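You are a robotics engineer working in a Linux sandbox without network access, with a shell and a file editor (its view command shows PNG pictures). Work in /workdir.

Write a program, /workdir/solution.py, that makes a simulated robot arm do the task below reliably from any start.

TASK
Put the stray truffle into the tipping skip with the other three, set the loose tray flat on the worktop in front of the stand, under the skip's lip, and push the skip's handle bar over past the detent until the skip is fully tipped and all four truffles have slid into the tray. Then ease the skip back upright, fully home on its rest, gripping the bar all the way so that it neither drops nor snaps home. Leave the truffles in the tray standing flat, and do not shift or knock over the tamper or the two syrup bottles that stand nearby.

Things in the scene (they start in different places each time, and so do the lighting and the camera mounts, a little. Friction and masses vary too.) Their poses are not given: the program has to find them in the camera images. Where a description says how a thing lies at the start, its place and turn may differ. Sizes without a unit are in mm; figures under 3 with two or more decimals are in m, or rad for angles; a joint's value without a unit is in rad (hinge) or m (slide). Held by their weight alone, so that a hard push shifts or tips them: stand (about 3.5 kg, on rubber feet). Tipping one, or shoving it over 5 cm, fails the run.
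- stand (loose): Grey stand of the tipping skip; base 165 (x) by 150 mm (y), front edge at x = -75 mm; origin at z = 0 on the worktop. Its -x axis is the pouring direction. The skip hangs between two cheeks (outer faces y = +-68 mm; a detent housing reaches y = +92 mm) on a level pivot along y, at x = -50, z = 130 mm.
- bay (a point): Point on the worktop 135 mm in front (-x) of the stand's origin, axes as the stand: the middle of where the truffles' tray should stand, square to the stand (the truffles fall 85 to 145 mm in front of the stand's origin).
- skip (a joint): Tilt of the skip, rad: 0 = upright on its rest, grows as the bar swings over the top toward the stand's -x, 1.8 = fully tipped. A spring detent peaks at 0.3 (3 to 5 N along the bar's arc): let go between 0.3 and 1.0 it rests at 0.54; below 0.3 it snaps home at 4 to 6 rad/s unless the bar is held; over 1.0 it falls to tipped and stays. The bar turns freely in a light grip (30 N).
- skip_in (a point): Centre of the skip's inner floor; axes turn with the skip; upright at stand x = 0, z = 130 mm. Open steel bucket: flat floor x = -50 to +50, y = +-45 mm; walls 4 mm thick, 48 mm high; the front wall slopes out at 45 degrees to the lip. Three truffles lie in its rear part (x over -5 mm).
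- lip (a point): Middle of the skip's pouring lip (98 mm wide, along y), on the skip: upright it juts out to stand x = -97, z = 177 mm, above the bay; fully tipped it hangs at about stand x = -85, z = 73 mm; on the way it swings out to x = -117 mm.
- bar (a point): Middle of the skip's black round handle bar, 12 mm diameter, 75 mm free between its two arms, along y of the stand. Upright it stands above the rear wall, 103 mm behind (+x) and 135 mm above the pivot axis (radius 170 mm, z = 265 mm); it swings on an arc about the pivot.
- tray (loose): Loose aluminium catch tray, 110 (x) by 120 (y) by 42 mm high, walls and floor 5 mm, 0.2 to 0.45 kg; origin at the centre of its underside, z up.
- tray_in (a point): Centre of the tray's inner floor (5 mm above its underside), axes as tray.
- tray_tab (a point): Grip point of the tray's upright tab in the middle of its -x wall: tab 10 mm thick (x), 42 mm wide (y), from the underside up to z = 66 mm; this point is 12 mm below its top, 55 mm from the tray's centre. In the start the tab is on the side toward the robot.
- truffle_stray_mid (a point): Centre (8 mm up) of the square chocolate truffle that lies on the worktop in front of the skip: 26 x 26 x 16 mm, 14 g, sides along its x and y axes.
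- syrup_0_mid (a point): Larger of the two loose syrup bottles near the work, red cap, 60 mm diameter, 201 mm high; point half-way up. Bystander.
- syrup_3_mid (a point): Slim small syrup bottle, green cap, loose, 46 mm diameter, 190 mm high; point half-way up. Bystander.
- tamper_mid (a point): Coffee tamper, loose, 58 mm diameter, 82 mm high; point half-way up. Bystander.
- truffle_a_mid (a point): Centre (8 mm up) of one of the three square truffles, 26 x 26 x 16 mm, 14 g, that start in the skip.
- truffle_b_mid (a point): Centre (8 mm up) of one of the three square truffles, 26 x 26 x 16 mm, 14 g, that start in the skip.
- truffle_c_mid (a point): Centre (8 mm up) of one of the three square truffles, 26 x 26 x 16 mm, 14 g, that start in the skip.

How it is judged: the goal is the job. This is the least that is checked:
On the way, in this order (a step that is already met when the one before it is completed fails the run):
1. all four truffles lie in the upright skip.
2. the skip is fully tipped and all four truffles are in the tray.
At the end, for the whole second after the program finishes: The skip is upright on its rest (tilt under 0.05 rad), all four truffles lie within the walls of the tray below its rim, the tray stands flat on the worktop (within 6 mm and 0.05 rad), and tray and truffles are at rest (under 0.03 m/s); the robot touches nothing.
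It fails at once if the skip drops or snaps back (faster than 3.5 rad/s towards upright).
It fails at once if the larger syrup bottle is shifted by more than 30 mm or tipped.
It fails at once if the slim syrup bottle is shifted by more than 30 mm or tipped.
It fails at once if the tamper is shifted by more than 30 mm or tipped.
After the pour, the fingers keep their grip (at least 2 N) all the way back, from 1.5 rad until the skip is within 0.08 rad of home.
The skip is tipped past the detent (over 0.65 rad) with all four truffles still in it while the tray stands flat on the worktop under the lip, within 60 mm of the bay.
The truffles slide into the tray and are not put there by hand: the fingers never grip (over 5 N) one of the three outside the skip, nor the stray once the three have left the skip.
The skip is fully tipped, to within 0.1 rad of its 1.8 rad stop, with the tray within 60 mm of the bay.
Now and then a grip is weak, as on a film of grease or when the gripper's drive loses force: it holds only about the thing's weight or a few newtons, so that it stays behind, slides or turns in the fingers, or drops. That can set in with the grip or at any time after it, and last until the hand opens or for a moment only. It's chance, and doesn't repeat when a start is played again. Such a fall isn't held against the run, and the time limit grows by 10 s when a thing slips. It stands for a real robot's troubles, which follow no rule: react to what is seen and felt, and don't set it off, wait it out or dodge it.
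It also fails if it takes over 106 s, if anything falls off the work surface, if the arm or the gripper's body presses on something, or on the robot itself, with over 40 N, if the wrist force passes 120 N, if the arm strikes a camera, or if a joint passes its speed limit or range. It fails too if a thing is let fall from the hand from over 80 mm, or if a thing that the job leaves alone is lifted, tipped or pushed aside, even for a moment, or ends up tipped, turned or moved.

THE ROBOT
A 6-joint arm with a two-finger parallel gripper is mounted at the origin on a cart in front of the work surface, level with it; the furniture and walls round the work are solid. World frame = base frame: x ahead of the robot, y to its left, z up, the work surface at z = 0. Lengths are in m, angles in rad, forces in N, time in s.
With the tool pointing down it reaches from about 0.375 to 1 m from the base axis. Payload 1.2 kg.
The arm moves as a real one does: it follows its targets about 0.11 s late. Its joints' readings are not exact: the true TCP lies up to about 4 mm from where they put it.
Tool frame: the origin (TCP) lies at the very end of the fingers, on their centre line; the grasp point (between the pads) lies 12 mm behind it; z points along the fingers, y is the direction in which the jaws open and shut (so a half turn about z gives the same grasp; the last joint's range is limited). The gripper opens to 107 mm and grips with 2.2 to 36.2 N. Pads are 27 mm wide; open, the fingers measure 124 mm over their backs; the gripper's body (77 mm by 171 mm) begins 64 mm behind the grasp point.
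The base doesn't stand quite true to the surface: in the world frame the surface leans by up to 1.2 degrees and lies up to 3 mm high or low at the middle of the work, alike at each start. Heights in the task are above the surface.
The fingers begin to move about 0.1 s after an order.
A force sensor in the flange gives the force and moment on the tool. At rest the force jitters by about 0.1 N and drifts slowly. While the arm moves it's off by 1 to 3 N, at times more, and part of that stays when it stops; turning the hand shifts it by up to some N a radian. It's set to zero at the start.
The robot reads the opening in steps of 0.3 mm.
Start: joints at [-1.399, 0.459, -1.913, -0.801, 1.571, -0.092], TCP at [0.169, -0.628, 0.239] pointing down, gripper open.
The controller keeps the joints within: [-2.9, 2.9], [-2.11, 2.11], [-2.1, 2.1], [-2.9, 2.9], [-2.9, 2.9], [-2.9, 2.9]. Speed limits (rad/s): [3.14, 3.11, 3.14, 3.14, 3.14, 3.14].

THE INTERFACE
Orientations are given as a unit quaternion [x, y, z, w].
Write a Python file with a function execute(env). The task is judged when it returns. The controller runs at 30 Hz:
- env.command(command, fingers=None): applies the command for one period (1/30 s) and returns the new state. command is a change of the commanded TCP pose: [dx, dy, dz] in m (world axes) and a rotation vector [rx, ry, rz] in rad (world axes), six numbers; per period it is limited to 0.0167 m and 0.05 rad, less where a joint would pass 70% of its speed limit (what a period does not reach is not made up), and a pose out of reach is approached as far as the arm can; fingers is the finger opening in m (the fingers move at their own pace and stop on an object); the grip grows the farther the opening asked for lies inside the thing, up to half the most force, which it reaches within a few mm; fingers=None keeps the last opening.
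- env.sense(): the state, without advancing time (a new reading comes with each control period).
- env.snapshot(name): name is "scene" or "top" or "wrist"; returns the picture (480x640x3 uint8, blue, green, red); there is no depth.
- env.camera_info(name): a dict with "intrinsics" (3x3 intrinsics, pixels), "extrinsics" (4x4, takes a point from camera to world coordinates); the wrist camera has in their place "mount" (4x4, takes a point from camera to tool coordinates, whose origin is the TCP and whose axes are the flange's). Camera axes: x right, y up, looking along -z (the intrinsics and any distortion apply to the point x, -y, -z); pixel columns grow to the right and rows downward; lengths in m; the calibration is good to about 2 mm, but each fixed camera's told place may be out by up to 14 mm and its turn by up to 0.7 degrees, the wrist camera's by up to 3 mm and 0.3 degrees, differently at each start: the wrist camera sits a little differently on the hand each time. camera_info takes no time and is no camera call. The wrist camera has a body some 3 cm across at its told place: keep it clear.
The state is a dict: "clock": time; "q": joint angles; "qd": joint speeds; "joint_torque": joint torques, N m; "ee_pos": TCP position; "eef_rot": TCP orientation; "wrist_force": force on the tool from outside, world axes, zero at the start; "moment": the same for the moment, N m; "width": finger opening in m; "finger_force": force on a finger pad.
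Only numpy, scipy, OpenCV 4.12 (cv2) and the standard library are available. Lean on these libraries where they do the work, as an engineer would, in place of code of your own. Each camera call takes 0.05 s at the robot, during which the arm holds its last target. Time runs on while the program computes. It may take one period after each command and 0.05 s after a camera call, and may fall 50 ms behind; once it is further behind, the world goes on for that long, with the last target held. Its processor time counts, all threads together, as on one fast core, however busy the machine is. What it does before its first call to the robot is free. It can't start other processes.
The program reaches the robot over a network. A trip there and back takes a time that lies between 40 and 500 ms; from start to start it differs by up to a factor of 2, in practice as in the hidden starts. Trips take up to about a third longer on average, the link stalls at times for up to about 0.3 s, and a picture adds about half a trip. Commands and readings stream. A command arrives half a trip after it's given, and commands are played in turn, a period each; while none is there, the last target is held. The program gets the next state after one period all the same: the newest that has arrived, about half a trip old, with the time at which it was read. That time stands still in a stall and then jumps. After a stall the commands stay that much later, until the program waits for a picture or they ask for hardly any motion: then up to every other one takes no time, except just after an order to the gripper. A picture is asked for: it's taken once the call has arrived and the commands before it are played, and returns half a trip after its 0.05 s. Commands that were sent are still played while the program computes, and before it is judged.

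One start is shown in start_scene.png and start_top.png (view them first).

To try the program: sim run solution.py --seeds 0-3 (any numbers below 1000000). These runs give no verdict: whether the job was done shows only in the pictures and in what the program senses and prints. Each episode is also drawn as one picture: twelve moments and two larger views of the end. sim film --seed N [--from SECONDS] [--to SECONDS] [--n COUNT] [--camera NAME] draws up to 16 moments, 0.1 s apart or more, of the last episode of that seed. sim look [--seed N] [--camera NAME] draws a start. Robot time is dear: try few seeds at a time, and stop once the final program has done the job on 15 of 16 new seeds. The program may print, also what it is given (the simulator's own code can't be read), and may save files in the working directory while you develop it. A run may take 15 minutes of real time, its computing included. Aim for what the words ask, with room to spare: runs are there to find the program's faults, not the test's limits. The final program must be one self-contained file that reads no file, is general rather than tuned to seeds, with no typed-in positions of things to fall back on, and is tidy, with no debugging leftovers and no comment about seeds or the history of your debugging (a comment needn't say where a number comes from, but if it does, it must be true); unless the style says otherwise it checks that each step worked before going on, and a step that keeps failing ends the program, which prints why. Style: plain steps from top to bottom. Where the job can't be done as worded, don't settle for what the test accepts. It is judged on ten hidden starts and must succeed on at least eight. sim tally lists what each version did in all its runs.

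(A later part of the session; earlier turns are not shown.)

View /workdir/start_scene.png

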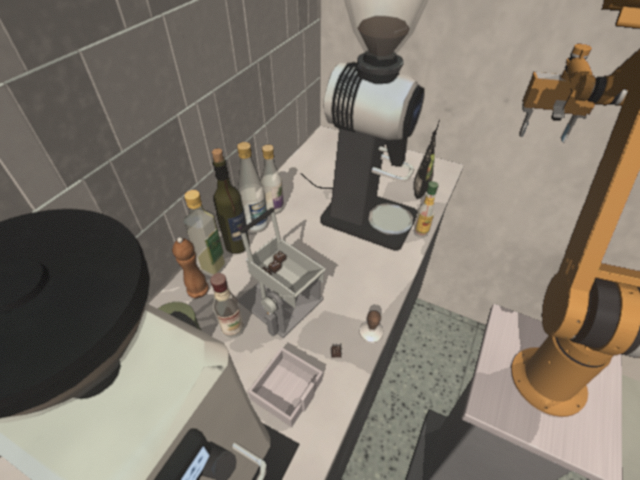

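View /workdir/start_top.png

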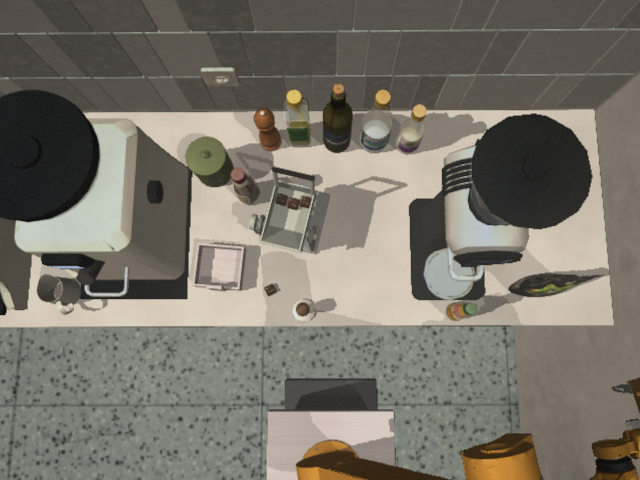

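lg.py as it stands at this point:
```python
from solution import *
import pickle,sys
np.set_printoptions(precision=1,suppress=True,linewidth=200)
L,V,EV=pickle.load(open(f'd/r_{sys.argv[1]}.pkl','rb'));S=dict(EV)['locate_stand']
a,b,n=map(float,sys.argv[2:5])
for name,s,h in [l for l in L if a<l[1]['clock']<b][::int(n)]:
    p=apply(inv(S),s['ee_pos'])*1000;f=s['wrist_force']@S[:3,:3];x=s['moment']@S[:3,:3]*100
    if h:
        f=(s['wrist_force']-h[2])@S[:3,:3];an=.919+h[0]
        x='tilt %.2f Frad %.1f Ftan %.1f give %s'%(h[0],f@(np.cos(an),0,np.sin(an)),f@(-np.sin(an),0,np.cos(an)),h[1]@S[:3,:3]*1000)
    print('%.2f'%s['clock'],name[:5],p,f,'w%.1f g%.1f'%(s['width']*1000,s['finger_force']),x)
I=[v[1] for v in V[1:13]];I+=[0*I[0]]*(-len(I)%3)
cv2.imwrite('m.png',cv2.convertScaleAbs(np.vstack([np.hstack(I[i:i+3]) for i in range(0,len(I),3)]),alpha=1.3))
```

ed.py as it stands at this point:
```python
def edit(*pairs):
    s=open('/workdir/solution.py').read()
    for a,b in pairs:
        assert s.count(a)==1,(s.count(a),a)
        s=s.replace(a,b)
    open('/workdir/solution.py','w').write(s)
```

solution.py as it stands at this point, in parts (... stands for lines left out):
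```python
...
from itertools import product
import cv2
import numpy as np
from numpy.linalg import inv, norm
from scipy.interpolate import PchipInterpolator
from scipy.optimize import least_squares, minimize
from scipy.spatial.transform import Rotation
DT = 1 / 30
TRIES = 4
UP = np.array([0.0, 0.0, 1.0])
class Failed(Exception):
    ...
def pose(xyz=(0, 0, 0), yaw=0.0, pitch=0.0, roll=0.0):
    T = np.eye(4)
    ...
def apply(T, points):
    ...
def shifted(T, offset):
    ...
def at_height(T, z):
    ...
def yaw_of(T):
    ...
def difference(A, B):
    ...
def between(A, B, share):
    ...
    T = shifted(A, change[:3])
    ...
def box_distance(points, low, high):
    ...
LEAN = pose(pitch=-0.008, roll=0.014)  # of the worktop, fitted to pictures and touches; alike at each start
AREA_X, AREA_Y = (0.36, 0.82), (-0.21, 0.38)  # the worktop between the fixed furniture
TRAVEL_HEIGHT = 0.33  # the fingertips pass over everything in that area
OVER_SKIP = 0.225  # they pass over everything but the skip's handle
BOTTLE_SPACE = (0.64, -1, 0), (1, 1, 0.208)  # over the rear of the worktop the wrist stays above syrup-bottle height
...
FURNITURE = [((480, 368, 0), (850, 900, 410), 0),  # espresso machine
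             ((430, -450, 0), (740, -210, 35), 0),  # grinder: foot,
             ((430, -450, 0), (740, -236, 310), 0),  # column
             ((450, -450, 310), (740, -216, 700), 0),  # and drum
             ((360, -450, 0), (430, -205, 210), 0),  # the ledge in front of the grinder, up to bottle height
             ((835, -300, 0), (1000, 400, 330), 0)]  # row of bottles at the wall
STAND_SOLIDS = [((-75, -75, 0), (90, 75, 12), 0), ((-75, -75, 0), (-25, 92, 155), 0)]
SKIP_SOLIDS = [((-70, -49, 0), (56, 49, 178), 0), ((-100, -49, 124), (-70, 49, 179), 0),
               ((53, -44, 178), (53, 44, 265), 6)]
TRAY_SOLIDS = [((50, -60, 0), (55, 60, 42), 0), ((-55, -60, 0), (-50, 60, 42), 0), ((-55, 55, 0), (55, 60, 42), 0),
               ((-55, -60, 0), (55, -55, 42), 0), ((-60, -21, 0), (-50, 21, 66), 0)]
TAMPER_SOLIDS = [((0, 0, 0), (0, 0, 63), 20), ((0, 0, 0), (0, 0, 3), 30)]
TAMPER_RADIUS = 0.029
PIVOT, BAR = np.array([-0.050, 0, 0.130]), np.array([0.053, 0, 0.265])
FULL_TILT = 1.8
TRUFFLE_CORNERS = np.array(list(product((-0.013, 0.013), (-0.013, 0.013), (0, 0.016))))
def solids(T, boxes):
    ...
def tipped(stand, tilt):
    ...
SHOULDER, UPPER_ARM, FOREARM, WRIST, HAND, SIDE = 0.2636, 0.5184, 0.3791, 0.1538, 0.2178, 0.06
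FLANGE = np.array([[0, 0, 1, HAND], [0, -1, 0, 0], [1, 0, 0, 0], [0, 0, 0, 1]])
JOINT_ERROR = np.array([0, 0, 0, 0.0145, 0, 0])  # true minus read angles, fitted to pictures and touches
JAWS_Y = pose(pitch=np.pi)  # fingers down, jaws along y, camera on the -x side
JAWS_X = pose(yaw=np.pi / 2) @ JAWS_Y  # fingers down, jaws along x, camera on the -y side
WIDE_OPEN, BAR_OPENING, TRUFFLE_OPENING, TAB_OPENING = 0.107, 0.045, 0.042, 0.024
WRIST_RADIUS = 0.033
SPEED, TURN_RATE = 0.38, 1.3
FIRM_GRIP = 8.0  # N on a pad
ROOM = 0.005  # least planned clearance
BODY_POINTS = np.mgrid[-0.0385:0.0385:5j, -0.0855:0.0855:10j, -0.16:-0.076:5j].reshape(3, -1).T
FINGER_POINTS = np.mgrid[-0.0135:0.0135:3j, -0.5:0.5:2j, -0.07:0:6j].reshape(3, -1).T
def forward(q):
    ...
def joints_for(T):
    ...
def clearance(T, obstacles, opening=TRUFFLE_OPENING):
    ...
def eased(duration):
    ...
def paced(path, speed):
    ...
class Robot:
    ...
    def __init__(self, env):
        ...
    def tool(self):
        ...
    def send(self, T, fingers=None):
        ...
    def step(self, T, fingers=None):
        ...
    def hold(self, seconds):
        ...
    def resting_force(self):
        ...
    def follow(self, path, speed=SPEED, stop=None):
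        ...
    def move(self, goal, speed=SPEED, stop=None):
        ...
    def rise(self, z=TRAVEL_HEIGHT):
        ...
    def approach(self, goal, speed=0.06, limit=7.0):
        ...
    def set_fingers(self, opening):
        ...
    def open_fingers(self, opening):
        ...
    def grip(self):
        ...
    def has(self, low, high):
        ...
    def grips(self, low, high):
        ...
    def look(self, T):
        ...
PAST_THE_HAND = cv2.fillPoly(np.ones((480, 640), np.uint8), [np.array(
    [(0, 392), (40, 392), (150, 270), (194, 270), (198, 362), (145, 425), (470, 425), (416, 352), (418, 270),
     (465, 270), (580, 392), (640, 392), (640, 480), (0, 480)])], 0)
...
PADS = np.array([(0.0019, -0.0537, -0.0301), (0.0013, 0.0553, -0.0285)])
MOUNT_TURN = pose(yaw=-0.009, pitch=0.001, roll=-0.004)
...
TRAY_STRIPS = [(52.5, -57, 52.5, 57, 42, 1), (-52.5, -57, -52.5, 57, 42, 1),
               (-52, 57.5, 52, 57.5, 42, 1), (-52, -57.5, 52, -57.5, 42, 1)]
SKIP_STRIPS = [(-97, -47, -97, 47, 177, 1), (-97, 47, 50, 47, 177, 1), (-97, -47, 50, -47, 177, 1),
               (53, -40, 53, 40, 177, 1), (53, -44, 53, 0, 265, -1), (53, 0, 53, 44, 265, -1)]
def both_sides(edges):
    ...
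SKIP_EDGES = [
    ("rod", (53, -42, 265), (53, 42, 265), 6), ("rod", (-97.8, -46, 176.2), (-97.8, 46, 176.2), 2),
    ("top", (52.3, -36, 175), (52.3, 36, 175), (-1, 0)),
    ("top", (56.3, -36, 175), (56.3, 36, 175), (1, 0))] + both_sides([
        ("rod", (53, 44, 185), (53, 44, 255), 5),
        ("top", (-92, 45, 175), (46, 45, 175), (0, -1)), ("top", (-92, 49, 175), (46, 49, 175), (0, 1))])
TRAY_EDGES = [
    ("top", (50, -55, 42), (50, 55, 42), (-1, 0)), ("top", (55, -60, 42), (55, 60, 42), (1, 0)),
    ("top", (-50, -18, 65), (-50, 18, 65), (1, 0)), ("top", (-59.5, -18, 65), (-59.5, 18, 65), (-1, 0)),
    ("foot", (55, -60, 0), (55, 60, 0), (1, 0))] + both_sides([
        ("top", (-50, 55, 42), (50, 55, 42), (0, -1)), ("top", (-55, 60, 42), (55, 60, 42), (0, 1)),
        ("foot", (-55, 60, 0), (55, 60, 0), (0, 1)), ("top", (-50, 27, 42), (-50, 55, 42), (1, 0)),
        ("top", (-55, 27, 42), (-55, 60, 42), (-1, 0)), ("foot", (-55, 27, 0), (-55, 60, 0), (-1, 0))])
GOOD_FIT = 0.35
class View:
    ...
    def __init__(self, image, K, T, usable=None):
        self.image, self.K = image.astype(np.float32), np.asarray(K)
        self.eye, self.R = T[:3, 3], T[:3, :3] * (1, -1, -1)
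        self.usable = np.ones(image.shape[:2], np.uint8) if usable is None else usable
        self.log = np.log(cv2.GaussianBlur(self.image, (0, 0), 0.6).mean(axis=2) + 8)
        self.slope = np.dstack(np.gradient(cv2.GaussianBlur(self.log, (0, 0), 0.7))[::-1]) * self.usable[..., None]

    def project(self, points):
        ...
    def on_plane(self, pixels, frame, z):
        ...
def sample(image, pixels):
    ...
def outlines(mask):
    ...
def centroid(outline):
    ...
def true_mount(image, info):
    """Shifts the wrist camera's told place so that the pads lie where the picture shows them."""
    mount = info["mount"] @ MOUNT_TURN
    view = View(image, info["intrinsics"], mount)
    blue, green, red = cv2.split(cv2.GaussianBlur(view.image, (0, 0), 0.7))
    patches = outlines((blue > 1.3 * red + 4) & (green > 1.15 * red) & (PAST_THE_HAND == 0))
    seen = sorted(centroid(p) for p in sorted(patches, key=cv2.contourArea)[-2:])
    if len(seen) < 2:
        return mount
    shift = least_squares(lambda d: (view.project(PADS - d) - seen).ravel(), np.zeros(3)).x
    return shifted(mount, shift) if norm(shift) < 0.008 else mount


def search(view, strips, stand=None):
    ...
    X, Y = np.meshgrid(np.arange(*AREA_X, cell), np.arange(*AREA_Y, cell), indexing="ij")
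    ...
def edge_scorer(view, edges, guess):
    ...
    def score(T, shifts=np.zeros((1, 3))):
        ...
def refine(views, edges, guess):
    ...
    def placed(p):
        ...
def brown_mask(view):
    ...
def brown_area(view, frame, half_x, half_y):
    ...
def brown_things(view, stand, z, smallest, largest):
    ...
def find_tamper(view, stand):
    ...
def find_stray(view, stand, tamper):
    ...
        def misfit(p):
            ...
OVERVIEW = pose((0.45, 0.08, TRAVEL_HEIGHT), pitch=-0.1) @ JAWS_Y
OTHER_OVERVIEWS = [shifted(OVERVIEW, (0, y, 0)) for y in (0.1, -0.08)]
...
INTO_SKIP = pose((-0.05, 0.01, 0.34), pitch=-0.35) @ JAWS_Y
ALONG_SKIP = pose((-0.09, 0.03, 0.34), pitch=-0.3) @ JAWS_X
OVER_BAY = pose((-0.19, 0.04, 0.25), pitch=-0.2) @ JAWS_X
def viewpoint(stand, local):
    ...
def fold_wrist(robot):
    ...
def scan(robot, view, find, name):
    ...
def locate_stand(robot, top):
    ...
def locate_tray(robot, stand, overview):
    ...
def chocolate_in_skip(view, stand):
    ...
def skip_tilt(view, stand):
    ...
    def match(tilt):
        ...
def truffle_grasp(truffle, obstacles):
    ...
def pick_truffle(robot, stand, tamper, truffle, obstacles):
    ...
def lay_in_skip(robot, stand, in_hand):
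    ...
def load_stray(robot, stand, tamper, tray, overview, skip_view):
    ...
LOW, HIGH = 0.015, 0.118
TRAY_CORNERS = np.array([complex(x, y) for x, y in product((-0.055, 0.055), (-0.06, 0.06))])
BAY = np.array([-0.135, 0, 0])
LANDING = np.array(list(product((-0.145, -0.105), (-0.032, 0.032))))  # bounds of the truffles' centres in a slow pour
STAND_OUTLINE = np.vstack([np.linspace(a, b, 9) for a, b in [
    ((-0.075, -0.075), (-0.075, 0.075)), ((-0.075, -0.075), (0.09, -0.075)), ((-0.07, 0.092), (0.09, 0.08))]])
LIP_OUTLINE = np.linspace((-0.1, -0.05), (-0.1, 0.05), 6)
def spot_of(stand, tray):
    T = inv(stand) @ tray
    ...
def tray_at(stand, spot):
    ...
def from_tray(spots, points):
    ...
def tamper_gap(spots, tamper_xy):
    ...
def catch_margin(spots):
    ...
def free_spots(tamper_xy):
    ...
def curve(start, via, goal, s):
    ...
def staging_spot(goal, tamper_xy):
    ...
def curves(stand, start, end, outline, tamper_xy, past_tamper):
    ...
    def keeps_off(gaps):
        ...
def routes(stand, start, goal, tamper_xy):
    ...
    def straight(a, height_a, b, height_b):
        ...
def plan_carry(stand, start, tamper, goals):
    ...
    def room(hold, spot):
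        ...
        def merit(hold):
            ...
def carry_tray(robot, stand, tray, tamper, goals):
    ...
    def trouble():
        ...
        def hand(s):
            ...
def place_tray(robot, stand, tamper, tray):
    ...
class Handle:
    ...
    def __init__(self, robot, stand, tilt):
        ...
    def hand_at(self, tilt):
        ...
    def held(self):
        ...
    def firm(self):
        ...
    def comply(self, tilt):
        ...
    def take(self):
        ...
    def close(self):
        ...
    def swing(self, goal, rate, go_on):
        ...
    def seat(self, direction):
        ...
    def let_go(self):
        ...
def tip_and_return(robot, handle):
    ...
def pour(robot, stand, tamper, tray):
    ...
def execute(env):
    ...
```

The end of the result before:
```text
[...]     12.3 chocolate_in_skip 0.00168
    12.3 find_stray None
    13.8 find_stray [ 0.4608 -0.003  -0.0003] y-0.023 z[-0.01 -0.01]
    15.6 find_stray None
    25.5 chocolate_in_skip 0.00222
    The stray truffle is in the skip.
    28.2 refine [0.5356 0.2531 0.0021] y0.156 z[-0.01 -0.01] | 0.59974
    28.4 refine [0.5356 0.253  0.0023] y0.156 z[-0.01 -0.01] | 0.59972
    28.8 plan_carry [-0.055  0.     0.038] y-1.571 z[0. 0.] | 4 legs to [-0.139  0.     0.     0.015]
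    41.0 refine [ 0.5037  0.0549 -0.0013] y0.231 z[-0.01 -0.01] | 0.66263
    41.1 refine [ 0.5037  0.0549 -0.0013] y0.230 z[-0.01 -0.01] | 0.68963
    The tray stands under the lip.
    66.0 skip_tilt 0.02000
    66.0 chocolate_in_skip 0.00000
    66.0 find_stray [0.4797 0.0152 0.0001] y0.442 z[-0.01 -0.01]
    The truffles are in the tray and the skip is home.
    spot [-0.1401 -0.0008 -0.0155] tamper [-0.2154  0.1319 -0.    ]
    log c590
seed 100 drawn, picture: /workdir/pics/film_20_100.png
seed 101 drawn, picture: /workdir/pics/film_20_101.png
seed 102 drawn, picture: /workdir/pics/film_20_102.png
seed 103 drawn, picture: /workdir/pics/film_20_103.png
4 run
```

```bash
cd /workdir; python3 lg.py d120 15.8 19.3 4;python3 lg.py d120 24.3 27.5 4; python3 lg.py d120 32.8 35 5
cat > ov.py <<'E'
from solution import *
import pickle,sys
R=[]
for h in sys.argv[1:]:
    L,V,EV=pickle.load(open(f'd/r_{h}.pkl','rb'));M=true_mount(V[1][1],V[1][2]);O=[]
    for i in (1,3,5,-1):
        v=View(V[i][1],V[i][2]['intrinsics'],M,PAST_THE_HAND);o=cv2.convertScaleAbs(V[i][1],alpha=1.3);cv2.drawContours(o,cv2.findContours(brown_mask(v),1,1)[0],-1,(0,255,0));O.append(o[60:400,100:600])
    R.append(np.hstack(O))
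cv2.imwrite('m.png',np.vstack(R))
E
python3 ov.py 0dfe d120 9a96 c590
```

View /workdir/m.png

```text
15.83 appro [-191.8   35.6   24.1] [ 4.6 -4.9  1.4] w42.0 g0.0 [16.8 18.3 -6.2]
15.97 appro [-192.3   35.6   16.1] [ 5.1 -5.7  0.9] w42.0 g0.0 [15.7 18.1 -7.1]
16.10 appro [-192.6   35.5    8.6] [ 5.1 -5.2  0.8] w42.0 g0.0 [17.3 18.5 -8.9]
16.23 grip [-193.    35.5    3.6] [ 4.9 -5.3  0.9] w42.0 g0.0 [17.4 18.9 -6.5]
16.37 grip [-192.7   35.4    2.3] [ 5.  -5.1  1.4] w41.7 g0.0 [16.7 18.6 -6.9]
16.49 grip [-192.5   35.4    2.3] [ 4.9 -5.5  1.2] w24.1 g18.0 [15.6 19.  -7.5]
16.63 grip [-192.5   35.4    2.3] [ 4.9 -5.2  0.9] w23.8 g17.9 [16.4 18.3 -6.5]
16.77  [-192.5   35.4    2.4] [ 4.3 -5.1  3.4] w23.6 g16.7 [17.9 25.9 -7.9]
16.89  [-192.5   35.4    2.4] [ 4.5 -4.9  3.2] w23.6 g16.7 [17.9 26.  -9.7]
17.02  [-192.5   35.4    3.4] [ 4.3 -4.5  2.5] w23.6 g16.7 [14.5 22.4 -8.3]
17.16  [-192.9   35.9   12.1] [ 4.  -4.9  3.3] w14.4 g2.0 [10.6 17.3 -7.7]
17.30  [-191.3   35.6   26. ] [ 4.6 -4.9  1.2] w0.8 g0.0 [14.9 16.8 -6.2]
17.43  [-191.1   35.6   32.6] [ 4.7 -5.1  0.7] w0.5 g0.0 [14.8 16.7 -6.4]
17.57  [-191.6   35.7   32.9] [ 4.7 -5.   0.7] w0.5 g0.0 [15.1 18.  -7.5]
17.70 open_ [-191.9   35.8   32.6] [ 5.  -5.   0.9] w0.5 g0.0 [15.7 18.3 -6.2]
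17.83 open_ [-192.1   35.8   32.4] [ 5.  -5.1  0.7] w0.8 g0.0 [16.6 18.1 -7.9]
17.97 open_ [-192.1   35.8   32.4] [ 4.7 -5.   1.1] w21.4 g0.0 [16.3 18.8 -6.9]
18.10 open_ [-192.1   35.8   32.4] [ 4.7 -5.3  0.9] w40.1 g0.0 [16.9 16.9 -6. ]
18.22  [-192.1   35.8   32.4] [ 4.8 -5.1  1. ] w41.7 g0.0 [16.8 17.6 -5.9]
18.37  [-192.1   35.8   32.4] [ 4.8 -5.1  1. ] w42.0 g0.0 [16.8 18.3 -6.8]
18.50  [-192.1   35.8   32.4] [ 4.8 -5.1  0.9] w42.0 g0.0 [15.7 17.9 -6.4]
18.63  [-192.1   35.8   32.4] [ 5.2 -5.3  0.8] w42.0 g0.0 [15.1 17.2 -6.8]
18.77  [-193.3   36.2   36.3] [ 5.2 -5.3 -1. ] w42.0 g0.0 [14.1 17.6 -7. ]
18.90  [-194.    36.8   65.1] [ 4.5 -5.8 -0.6] w42.0 g0.0 [15.9 18.6 -5.4]
19.02  [-192.3   37.1  108.1] [ 5.6 -5.6  0.1] w42.0 g0.0 [13.2 16.1 -6.9]
19.17  [-191.1   37.7  165.7] [ 5.  -5.4  0.6] w42.0 g0.0 [13.1 16.1 -6.3]
24.33 appro [-190.9   35.2   19.7] [ 4.9 -5.   1.2] w42.0 g0.0 [16.2 18.5 -5.8]
24.47 appro [-191.3   35.2   11.9] [ 4.8 -4.8  1.1] w42.0 g0.0 [17.  18.6 -6.2]
24.60 grip [-191.6   35.2    5.3] [ 5.1 -5.5  1. ] w42.0 g0.0 [17.  21.3 -6.6]
24.73 grip [-191.6   35.1    2.6] [ 5.2 -5.1  0.6] w42.0 g0.0 [15.1 17.5 -6.3]
24.87 grip [-191.3   35.     2.4] [ 4.9 -4.9  0.7] w32.0 g0.0 [15.5 18.1 -5.6]
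24.99 grip [-191.2   35.     2.4] [ 4.8 -4.9  0.6] w23.8 g18.0 [14.4 19.9 -5.3]
25.12 grip [-191.2   35.     2.5] [ 4.4 -4.8  3.6] w23.8 g10.2 [13.9 18.9 -7.8]
25.27  [-191.2   35.     2.4] [ 4.8 -4.7  1.5] w24.1 g3.6 [15.3 19.9 -5.8]
25.40  [-191.1   35.     2.6] [ 4.8 -5.2  0.8] w24.1 g3.6 [14.6 19.7 -5.9]
25.53  [-191.2   35.1    7.5] [ 4.4 -4.3  0.1] w23.0 g3.6 [11.5 18.8 -7.6]
25.65  [-190.6   35.2   18.8] [ 4.9 -5.5  1. ] w4.3 g0.0 [15.  17.4 -3. ]
25.79  [-189.8   35.2   31. ] [ 4.6 -5.5  0.9] w0.5 g0.0 [13.9 14.9 -3.7]
25.93  [-190.2   35.3   33.2] [ 5.  -5.   0.2] w0.5 g0.0 [11.5 17.1 -6.5]
26.07 open_ [-190.6   35.4   32.9] [ 5.1 -4.7  0.4] w0.5 g0.0 [14.4 18.2 -9.1]
26.20 open_ [-190.8   35.4   32.6] [ 5.1 -5.   0.3] w0.5 g0.0 [13.4 17.2 -6.6]
26.33 open_ [-190.8   35.4   32.6] [ 5.  -5.1  0.3] w16.5 g0.0 [14.4 16.9 -4.7]
26.47 open_ [-190.9   35.4   32.6] [ 5.  -5.2  0.5] w39.0 g0.0 [14.2 16.9 -6.4]
26.60  [-190.9   35.4   32.6] [ 5.  -5.2  0.3] w41.7 g0.0 [13.8 16.5 -4.4]
26.73  [-190.9   35.4   32.6] [ 5.1 -4.9  0.3] w42.0 g0.0 [14.  17.4 -6.3]
26.87  [-190.9   35.4   32.6] [ 5.1 -5.1  0.5] w42.0 g0.0 [13.3 17.5 -6.4]
27.00  [-190.9   35.4   32.6] [ 5.1 -4.9  0.4] w42.0 g0.0 [14.  17.4 -7.1]
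27.13  [-191.7   35.6   34.5] [ 4.8 -4.4 -0.9] w42.0 g0.0 [12.8 16.9 -7. ]
27.27  [-193.    36.3   57.6] [ 5.7 -4.6 -2. ] w42.0 g0.0 [12.9 18.  -5.6]
27.39  [-191.4   36.6  101.8] [ 5.2 -5.1 -0. ] w42.0 g0.0 [12.9 16.8 -2.9]
32.83 appro [-189.9   35.6   28.1] [ 4.8 -4.   1.4] w42.0 g0.0 [15.1 18.3 -5.7]
33.01 appro [-190.5   35.6   17.7] [ 4.6 -5.2  0.4] w42.0 g0.0 [15.4 18.8 -4.8]
33.17 appro [-190.9   35.6    8.8] [ 5.  -5.2  0.9] w42.0 g0.0 [16.3 19.  -5.7]
33.33 grip [-191.1   35.5    2.9] [ 4.8 -4.4  0.9] w42.0 g0.0 [15.4 19.8 -7.2]
33.51 grip [-190.8   35.4    2.5] [ 4.9 -4.7  1. ] w32.0 g0.0 [15.4 18.7 -6.7]
33.67 grip [-190.7   35.4    2.5] [ 4.8 -4.7  0.7] w23.6 g18.0 [15.3 18.5 -6.1]
33.84  [-190.7   35.4    2.5] [ 5.  -4.7  0.9] w23.6 g18.0 [15.2 17.6 -6.8]
34.00  [-190.7   35.4    2.5] [ 4.8 -4.6  1. ] w23.6 g18.0 [15.8 19.5 -6.4]
34.16  [-190.6   35.4    5.9] [ 4.8 -5.2 -0. ] w23.6 g18.0 [15.6 19.7 -4.7]
34.33  [-189.9   35.5   22.4] [ 4.2 -4.5 -0.1] w23.6 g18.0 [11.9 15.1 -5.3]
34.51  [-189.4   35.6   33.1] [ 4.7 -5.1  0.8] w23.6 g18.0 [14.9 17.3 -2.7]
34.67  [-190.    35.7   33.2] [ 4.6 -5.2  0.6] w23.6 g18.0 [14.4 18.6 -3.1]
34.84  [-190.3   35.8   32.7] [ 5.  -5.1  0.4] w23.6 g18.0 [14.  18.2 -5.2]
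34.99  [-191.3   36.1   35.1] [ 5.1 -5.5 -0.4] w23.6 g18.0 [15.  20.4 -7.1]
```

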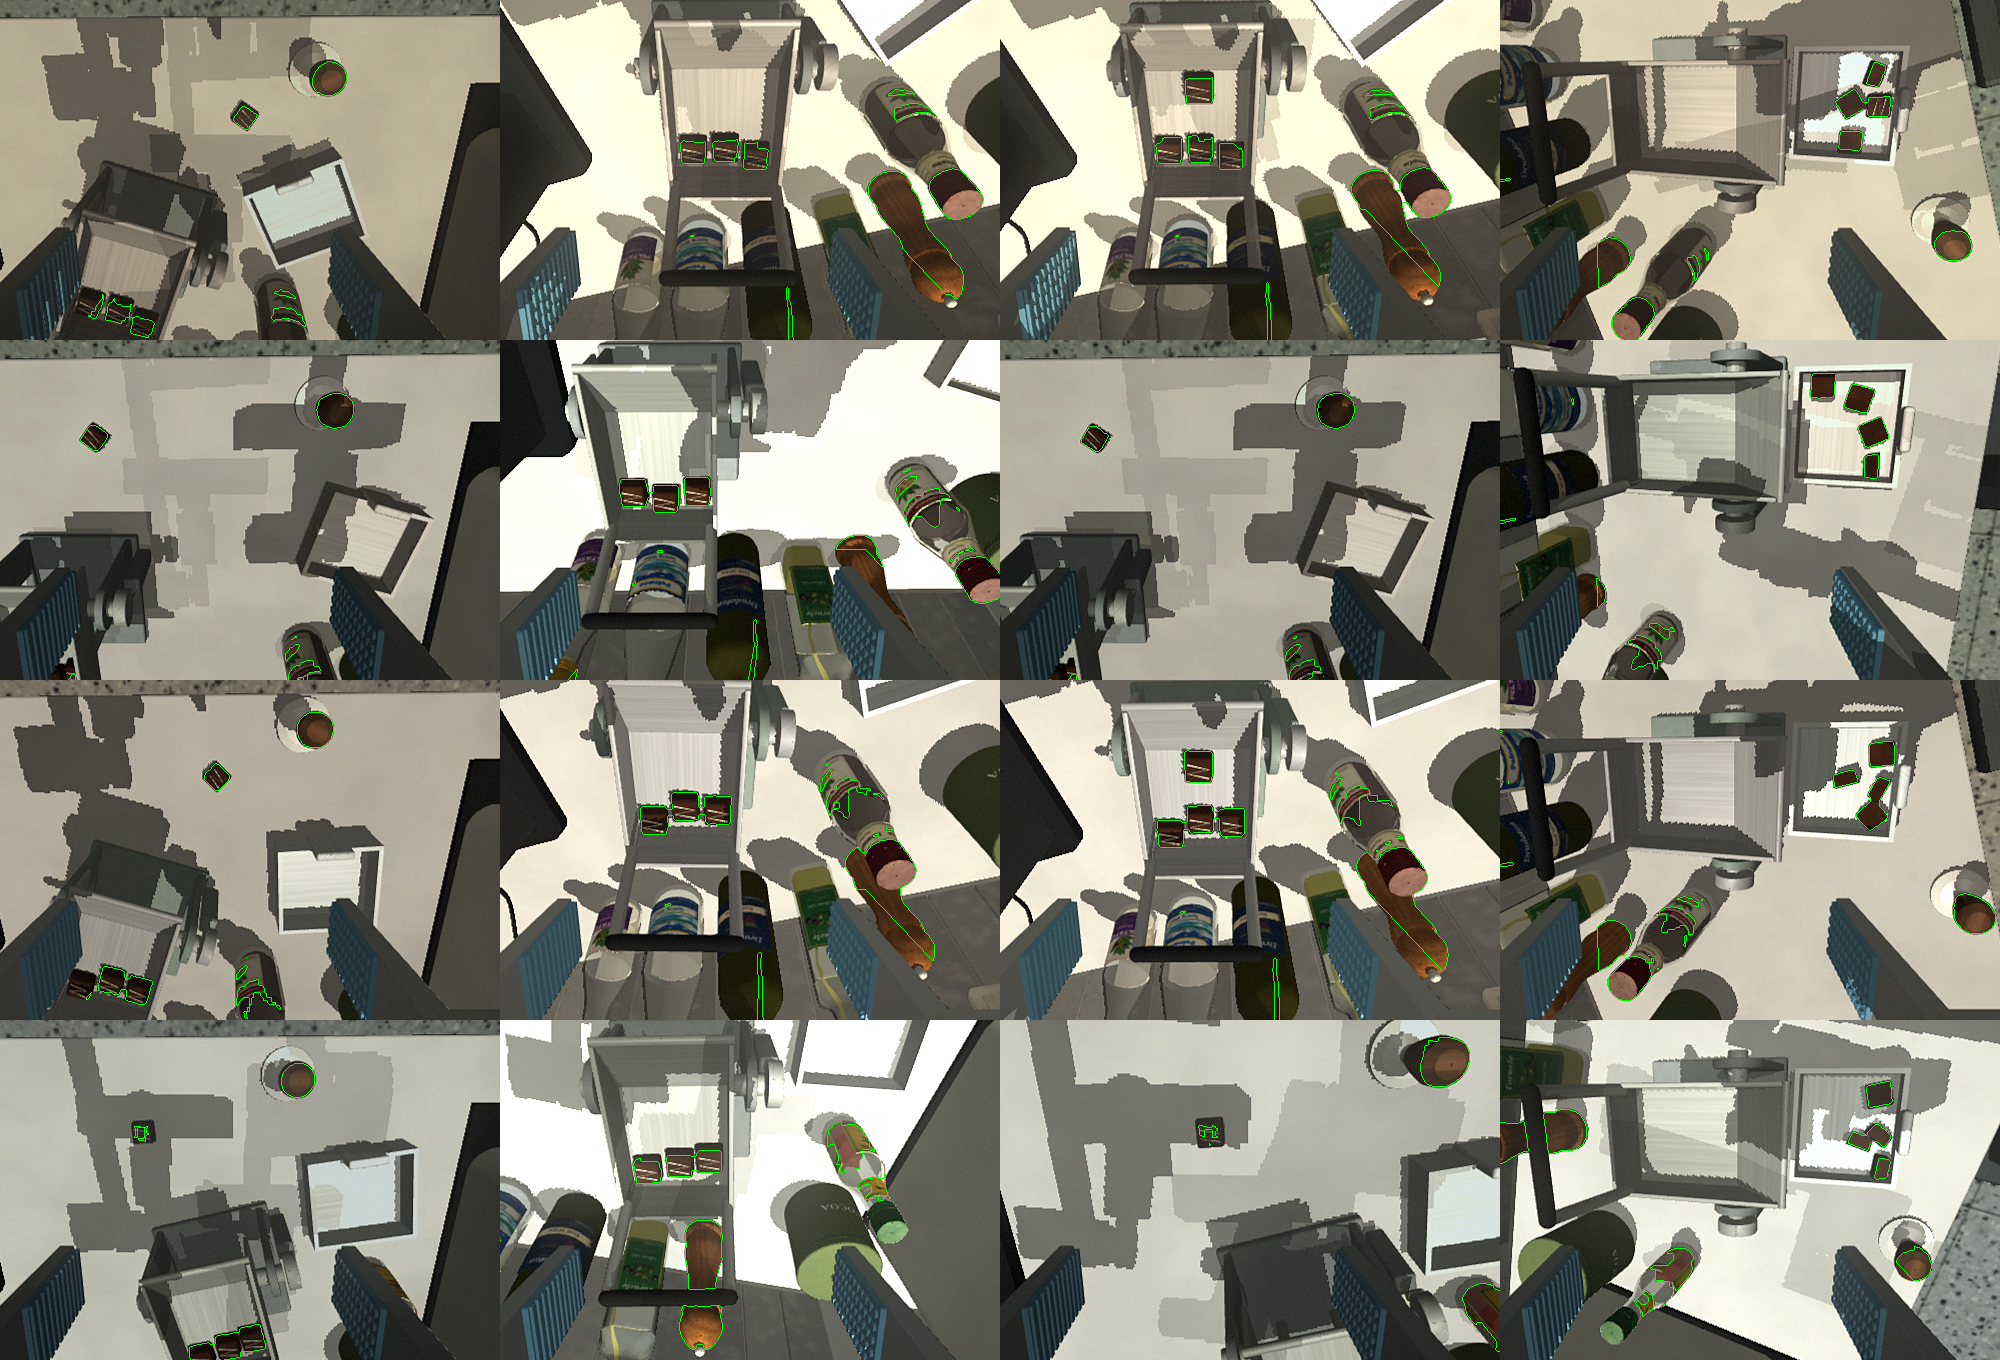

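```bash
cd /workdir; python3 - <<'E'
from ed import edit
edit(("        self.image, self.K = image.astype(np.float32), np.asarray(K)\n","""        haze = np.maximum(np.percentile(cv2.blur(image, (5, 5))[::4, ::4], 0.5, axis=(0, 1)).mean() - 8, 0)
        self.image, self.K = np.maximum(image - haze, 0).astype(np.float32), np.asarray(K)
"""))
E
python3 - <<'E'
from solution import *
import pickle,glob,os
np.set_printoptions(precision=1,suppress=True,linewidth=200)
for f in sorted(glob.glob('d/r_*'),key=os.path.getmtime):
    L,V,EV=pickle.load(open(f,'rb'))
    print(f,[np.percentile(cv2.blur(v[1],(5,5)),.5,axis=(0,1)) for v in V[:6]],[(true_mount(v[1],v[2])-v[2]['mount'])[:3,3]*1000 for v in V[1:3]])
E
python3 ov.py 0dfe 1825 09a1 c590
mkdir -p wr; for s in $(seq 0 59); do f=$(sim look --seed $s --camera wrist | awk '{print $2}'); cp $f wr/$s.png; done; python3 - <<'E'
from solution import *
import pickle
np.set_printoptions(precision=1,suppress=True,linewidth=200)
ci=pickle.load(open('d/r_c590.pkl','rb'))[1][1][2];A=[]
for s in range(60):
    im=cv2.imread(f'wr/{s}.png');h=np.percentile(cv2.blur(im,(5,5)),.5,axis=(0,1));d=(true_mount(im,ci)-ci['mount'])[:3,3]*1000;A.append(d)
    if h.mean()>25 or norm(d)>4.5 or norm(d)==0: print(s,h,d)
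print(np.mean(A,0),np.std(A,0))
E
```

View /workdir/m.png

```text
d/r_1825.pkl [array([22., 27., 28.]), array([4., 6., 7.]), array([3., 7., 7.]), array([ 5.,  9., 10.]), array([5., 7., 7.]), array([ 5.,  9., 10.])] [array([1.9, 0.3, 1.6]), array([1.9, 0.3, 1.5])]
d/r_9f25.pkl [array([19., 24., 24.]), array([4., 6., 7.]), array([2., 8., 7.]), array([ 4., 10.,  9.]), array([5., 7., 8.]), array([ 4., 10.,  9.])] [array([0.6, 3.1, 2.7]), array([0.6, 3.2, 2.7])]
d/r_09a1.pkl [array([20., 27., 27.]), array([4., 7., 7.]), array([ 3., 11., 10.]), array([ 5., 11., 10.]), array([ 7., 13., 17.]), array([ 5., 10., 10.])] [array([0.1, 1.2, 2. ]), array([0.1, 1.1, 1.9])]
d/r_9140.pkl [array([17., 23., 23.]), array([3., 5., 5.]), array([2., 8., 8.]), array([4., 7., 8.]), array([3., 5., 4.]), array([4., 7., 8.])] [array([-0.7,  1.5,  2.8]), array([-0.7,  1.5,  2.7])]
d/r_0dfe.pkl [array([37., 40., 39.]), array([ 3., 12., 12.]), array([ 5., 12., 13.]), array([ 7., 18., 19.]), array([ 4., 17., 17.]), array([ 7., 18., 19.])] [array([0., 0., 0.]), array([0., 0., 0.])]
d/r_9a96.pkl [array([33., 34., 35.]), array([5., 8., 9.]), array([ 3., 10., 10.]), array([ 5., 12., 13.]), array([ 6., 16., 17.]), array([ 5., 13., 13.])] [array([-0.7,  1.6, -2.2]), array([-0.7,  1.6, -2.2])]
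d/r_c590.pkl [array([17., 25., 24.]), array([3., 8., 7.]), array([ 5., 18., 16.]), array([ 7., 21., 19.]), array([ 4., 13., 12.]), array([3., 9., 9.])] [array([ 2.4, -0.9,  3.5]), array([ 2.1, -0.5,  1.9])]
d/r_d120.pkl [array([17., 25., 25.]), array([2., 5., 5.]), array([2., 6., 6.]), array([3., 8., 9.]), array([4., 6., 5.]), array([2., 5., 5.])] [array([1.6, 1. , 1.6]), array([1.5, 1. , 1.7])]
1 [5. 6. 7.] [0. 0. 0.]
14 [6. 7. 8.] [0. 0. 0.]
15 [13. 24. 23.] [-0.1  3.9  2.5]
[0.3 1.3 0.6] [1.4 1.1 1.4]
```

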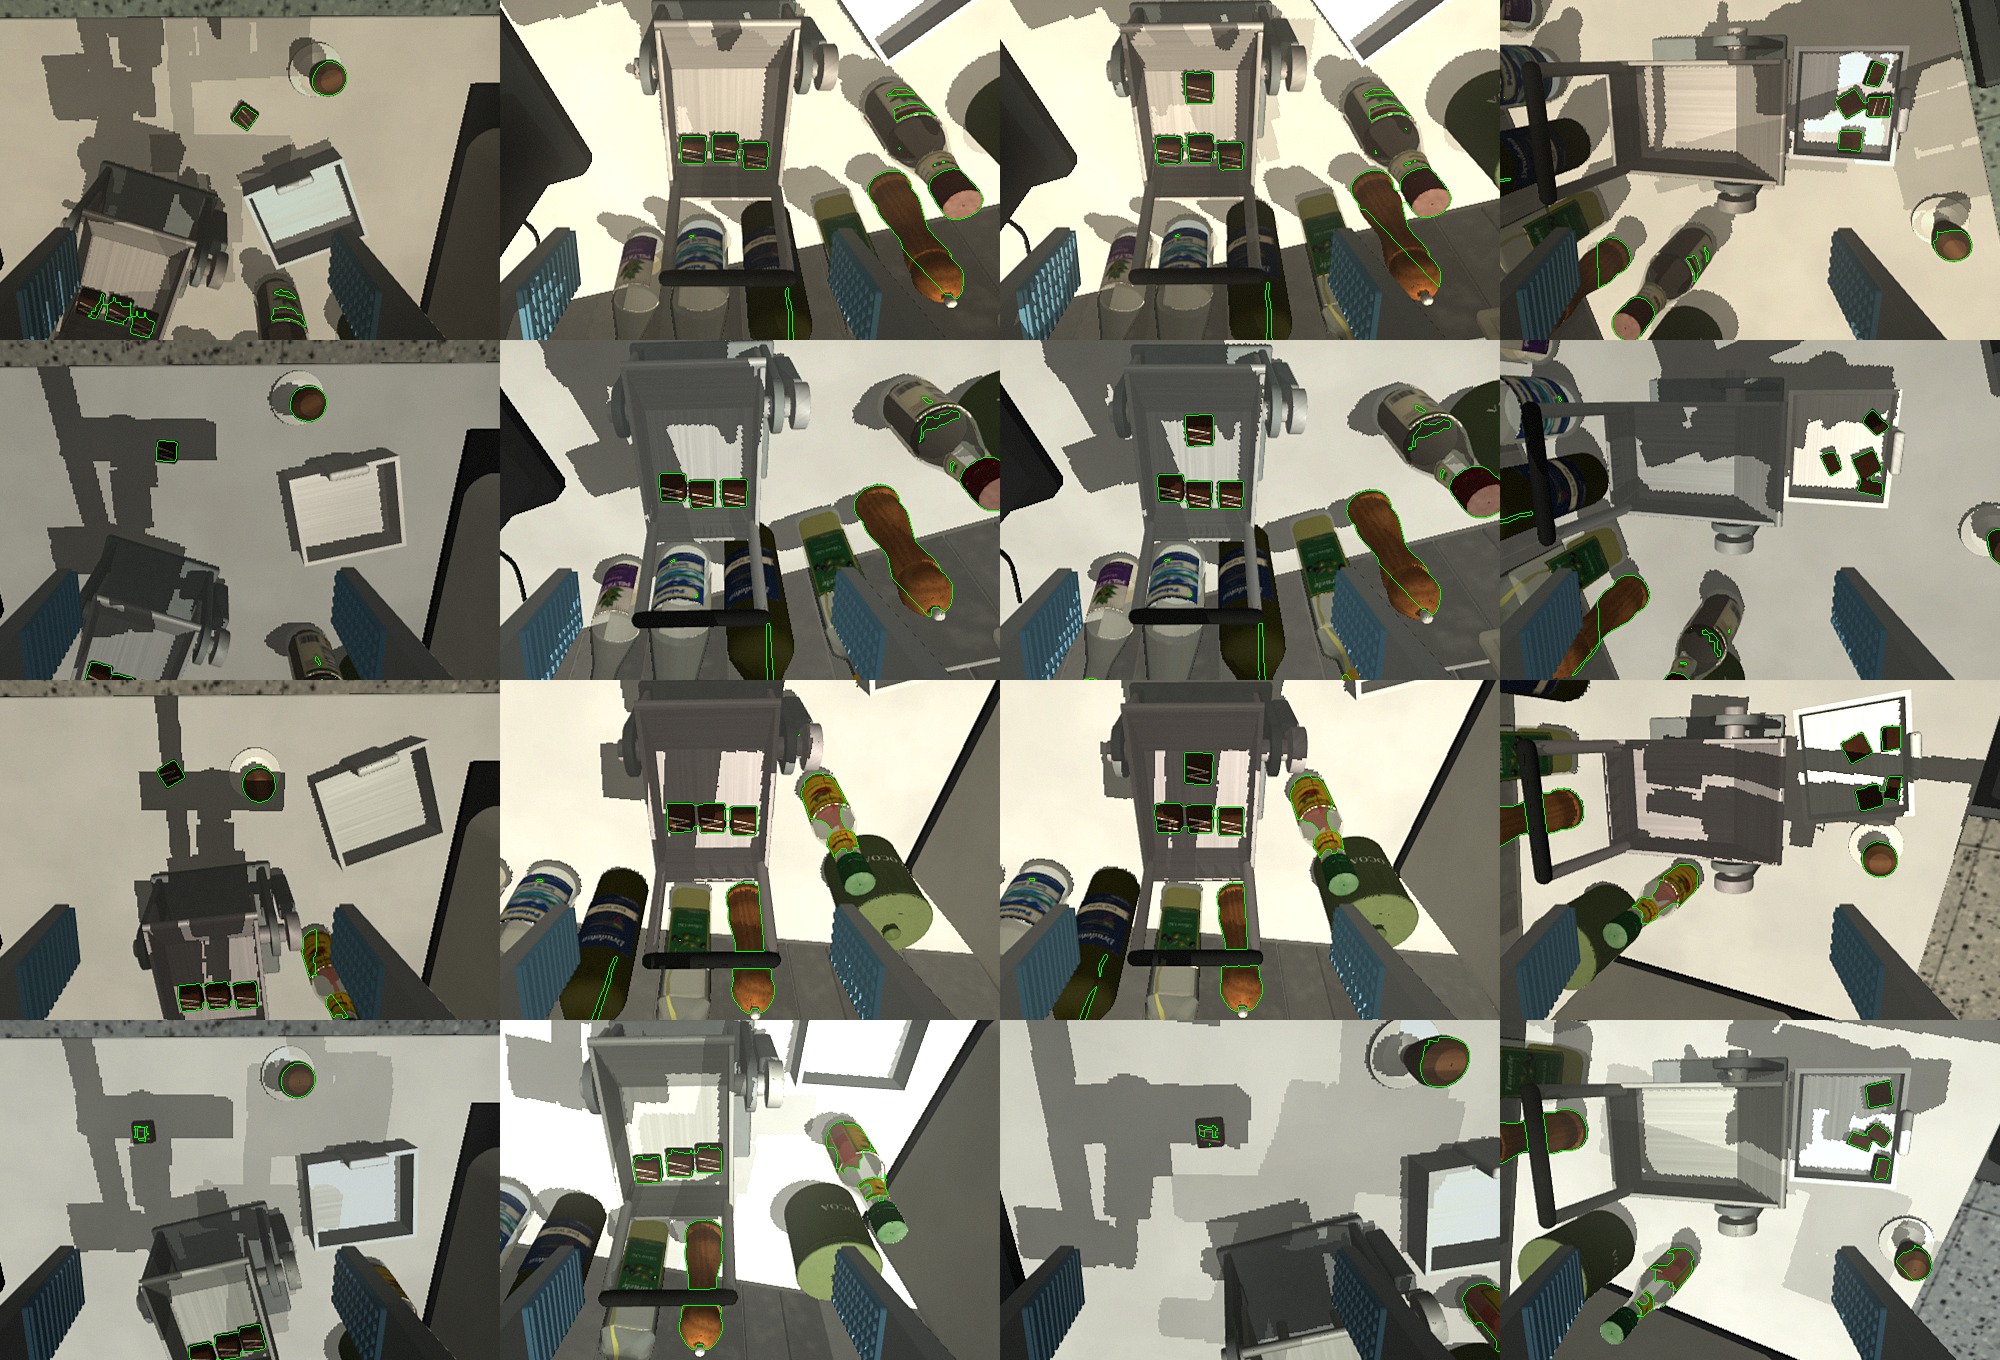

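```bash
cd /workdir; python3 - <<'E'
from ed import edit
edit(("""        haze = np.maximum(np.percentile(cv2.blur(image, (5, 5))[::4, ::4], 0.5, axis=(0, 1)).mean() - 8, 0)
        self.image, self.K = np.maximum(image - haze, 0).astype(np.float32), np.asarray(K)
""","        self.image, self.K = image.astype(np.float32), np.asarray(K)\n"),
('''    blue, green, red = cv2.split(cv2.GaussianBlur(view.image, (0, 0), 0.7))
    patches = outlines((blue > 1.3 * red + 4) & (green > 1.15 * red) & (PAST_THE_HAND == 0))
''','''    blue, green, red = cv2.split(cv2.GaussianBlur(view.image, (0, 0), 0.9) + 3)
    blueness = np.log(np.minimum(blue, 1.25 * green) / red)
    on_pads = min(np.median(cv2.getRectSubPix(blueness, (25, 41), tuple(p))) for p in view.project(PADS))
    threshold = (on_pads + np.median(blueness[PAST_THE_HAND > 0])) / 2
    pads = ((blueness > threshold) & (PAST_THE_HAND == 0)).astype(np.uint8)
    patches = outlines(cv2.morphologyEx(pads, cv2.MORPH_OPEN, np.ones((3, 3), np.uint8)))
'''))
from solution import *
import pickle,glob,os
np.set_printoptions(precision=1,suppress=True,linewidth=250)
for f in sorted(glob.glob('d/r_*'),key=os.path.getmtime):
    L,V,EV=pickle.load(open(f,'rb'))
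    print(f,*[(true_mount(v[1],v[2])-v[2]['mount'])[:3,3]*1000 for v in V[1:6]])
ci=V[1][2];A=[]
for s in range(60):
    d=(true_mount(cv2.imread(f'wr/{s}.png'),ci)-ci['mount'])[:3,3]*1000;A.append(d)
    if norm(d)>4.5 or norm(d)==0: print(s,d)
print(np.mean(A,0),np.std(A,0))
for h,i,x,y in(('c590',1,243,164),('c590',5,310,162),('0dfe',1,188,354),('09a1',3,255,150)):
    im=pickle.load(open(f'd/r_{h}.pkl','rb'))[1][i][1].astype('f');p=im[::8,::8].reshape(-1,3);w=np.median(p[p[:,1]>=np.percentile(p[:,1],60)],axis=0)
    print(w);print((cv2.GaussianBlur(im,(0,0),.8)*w.mean()/w)[y,x-20:x+21:3].T)
E
```

```text
d/r_1825.pkl [1.9 0.3 1.7] [1.8 0.3 1.5] [1.8 0.5 1.3] [1.8 0.3 1.7] [1.9 0.4 1.4]
d/r_9f25.pkl [0.6 3.1 2.9] [0.5 3.1 2.8] [0.6 3.1 2.8] [0.5 3.1 2.8] [0.7 3.1 2.8]
d/r_09a1.pkl [0.  1.1 2.1] [-0.   1.2  1.9] [ 0.9  0.1 -0.9] [0.6 1.3 2.4] [ 0.8  0.1 -1. ]
d/r_9140.pkl [-0.8  1.5  3. ] [-0.7  1.5  2.8] [-0.7  1.4  2.8] [-0.7  1.5  2.7] [-0.7  1.4  2.8]
d/r_0dfe.pkl [2.3 1.5 1.2] [2.1 1.6 0.9] [2.2 1.7 1.2] [2.1 1.5 1.3] [2.2 1.7 1. ]
d/r_9a96.pkl [-0.7  1.6 -2.1] [-0.7  1.5 -2.3] [-0.8  2.1 -3.3] [-0.7  1.6 -2. ] [-0.8  2.1 -3.2]
d/r_c590.pkl [ 1.5 -0.   1.1] [ 1.4 -0.1  0.9] [ 1.5 -0.4 -0.2] [ 1.5 -0.1  0.8] [1.4 0.  0.8]
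d/r_d120.pkl [1.6 0.9 1.7] [1.4 1.  1.8] [1.8 1.6 0.3] [1.6 1.  1.6] [1.6 0.9 1.7]
15 [-0.1  3.9  2.5]
[0.4 1.3 0.7] [1.4 1.1 1.4]
[135. 145. 145.]
[[79.4 78.2 80.1 31.1 27.2 27.  27.5 27.8 26.9 27.1 32.8 78.7 77.7 78.9]
 [79.6 78.4 79.7 31.9 28.8 28.3 29.4 28.6 28.4 28.8 33.2 79.1 77.1 78.3]
 [79.7 78.9 79.6 35.2 32.3 31.7 32.1 32.6 32.2 30.7 34.2 78.9 77.8 77.7]]
[147. 158. 157.]
[[86.3 87.1 31.2 29.6 31.1 30.4 31.5 31.8 32.6 32.2 32.  58.  89.3 87.7]
 [87.4 87.6 32.7 31.2 32.1 32.6 32.4 32.7 34.  34.3 33.3 59.1 88.  87.5]
 [87.2 87.8 34.5 33.8 34.7 34.9 35.9 35.8 36.8 37.9 36.3 60.3 89.4 88.2]]
[114. 132. 139.]
[[ 34.5  52.   37.7  33.2  18.8  12.9  12.8  12.7  14.3  13.9  14.6  13.6  18.  110.2]
 [ 29.4  42.5  34.5  32.2  19.8  13.6  14.   14.2  15.4  14.9  15.9  15.4  18.8 108.9]
 [ 21.   29.4  30.7  33.4  22.3  16.9  16.8  17.2  18.6  17.6  18.5  17.8  22.1 112. ]]
[170. 187. 192.]
[[ 43.8  43.7  57.4  62.2  56.9  53.2  56.1  55.  165.7 166.   65.   60.7  59.5  59.8]
 [ 42.9  41.9  57.6  60.6  55.1  51.8  54.5  53.4 160.  160.4  62.8  58.7  58.3  57.9]
 [ 40.8  41.3  56.4  62.4  57.1  53.9  55.5  55.7 165.9 166.6  64.7  61.3  60.4  59.6]]
```

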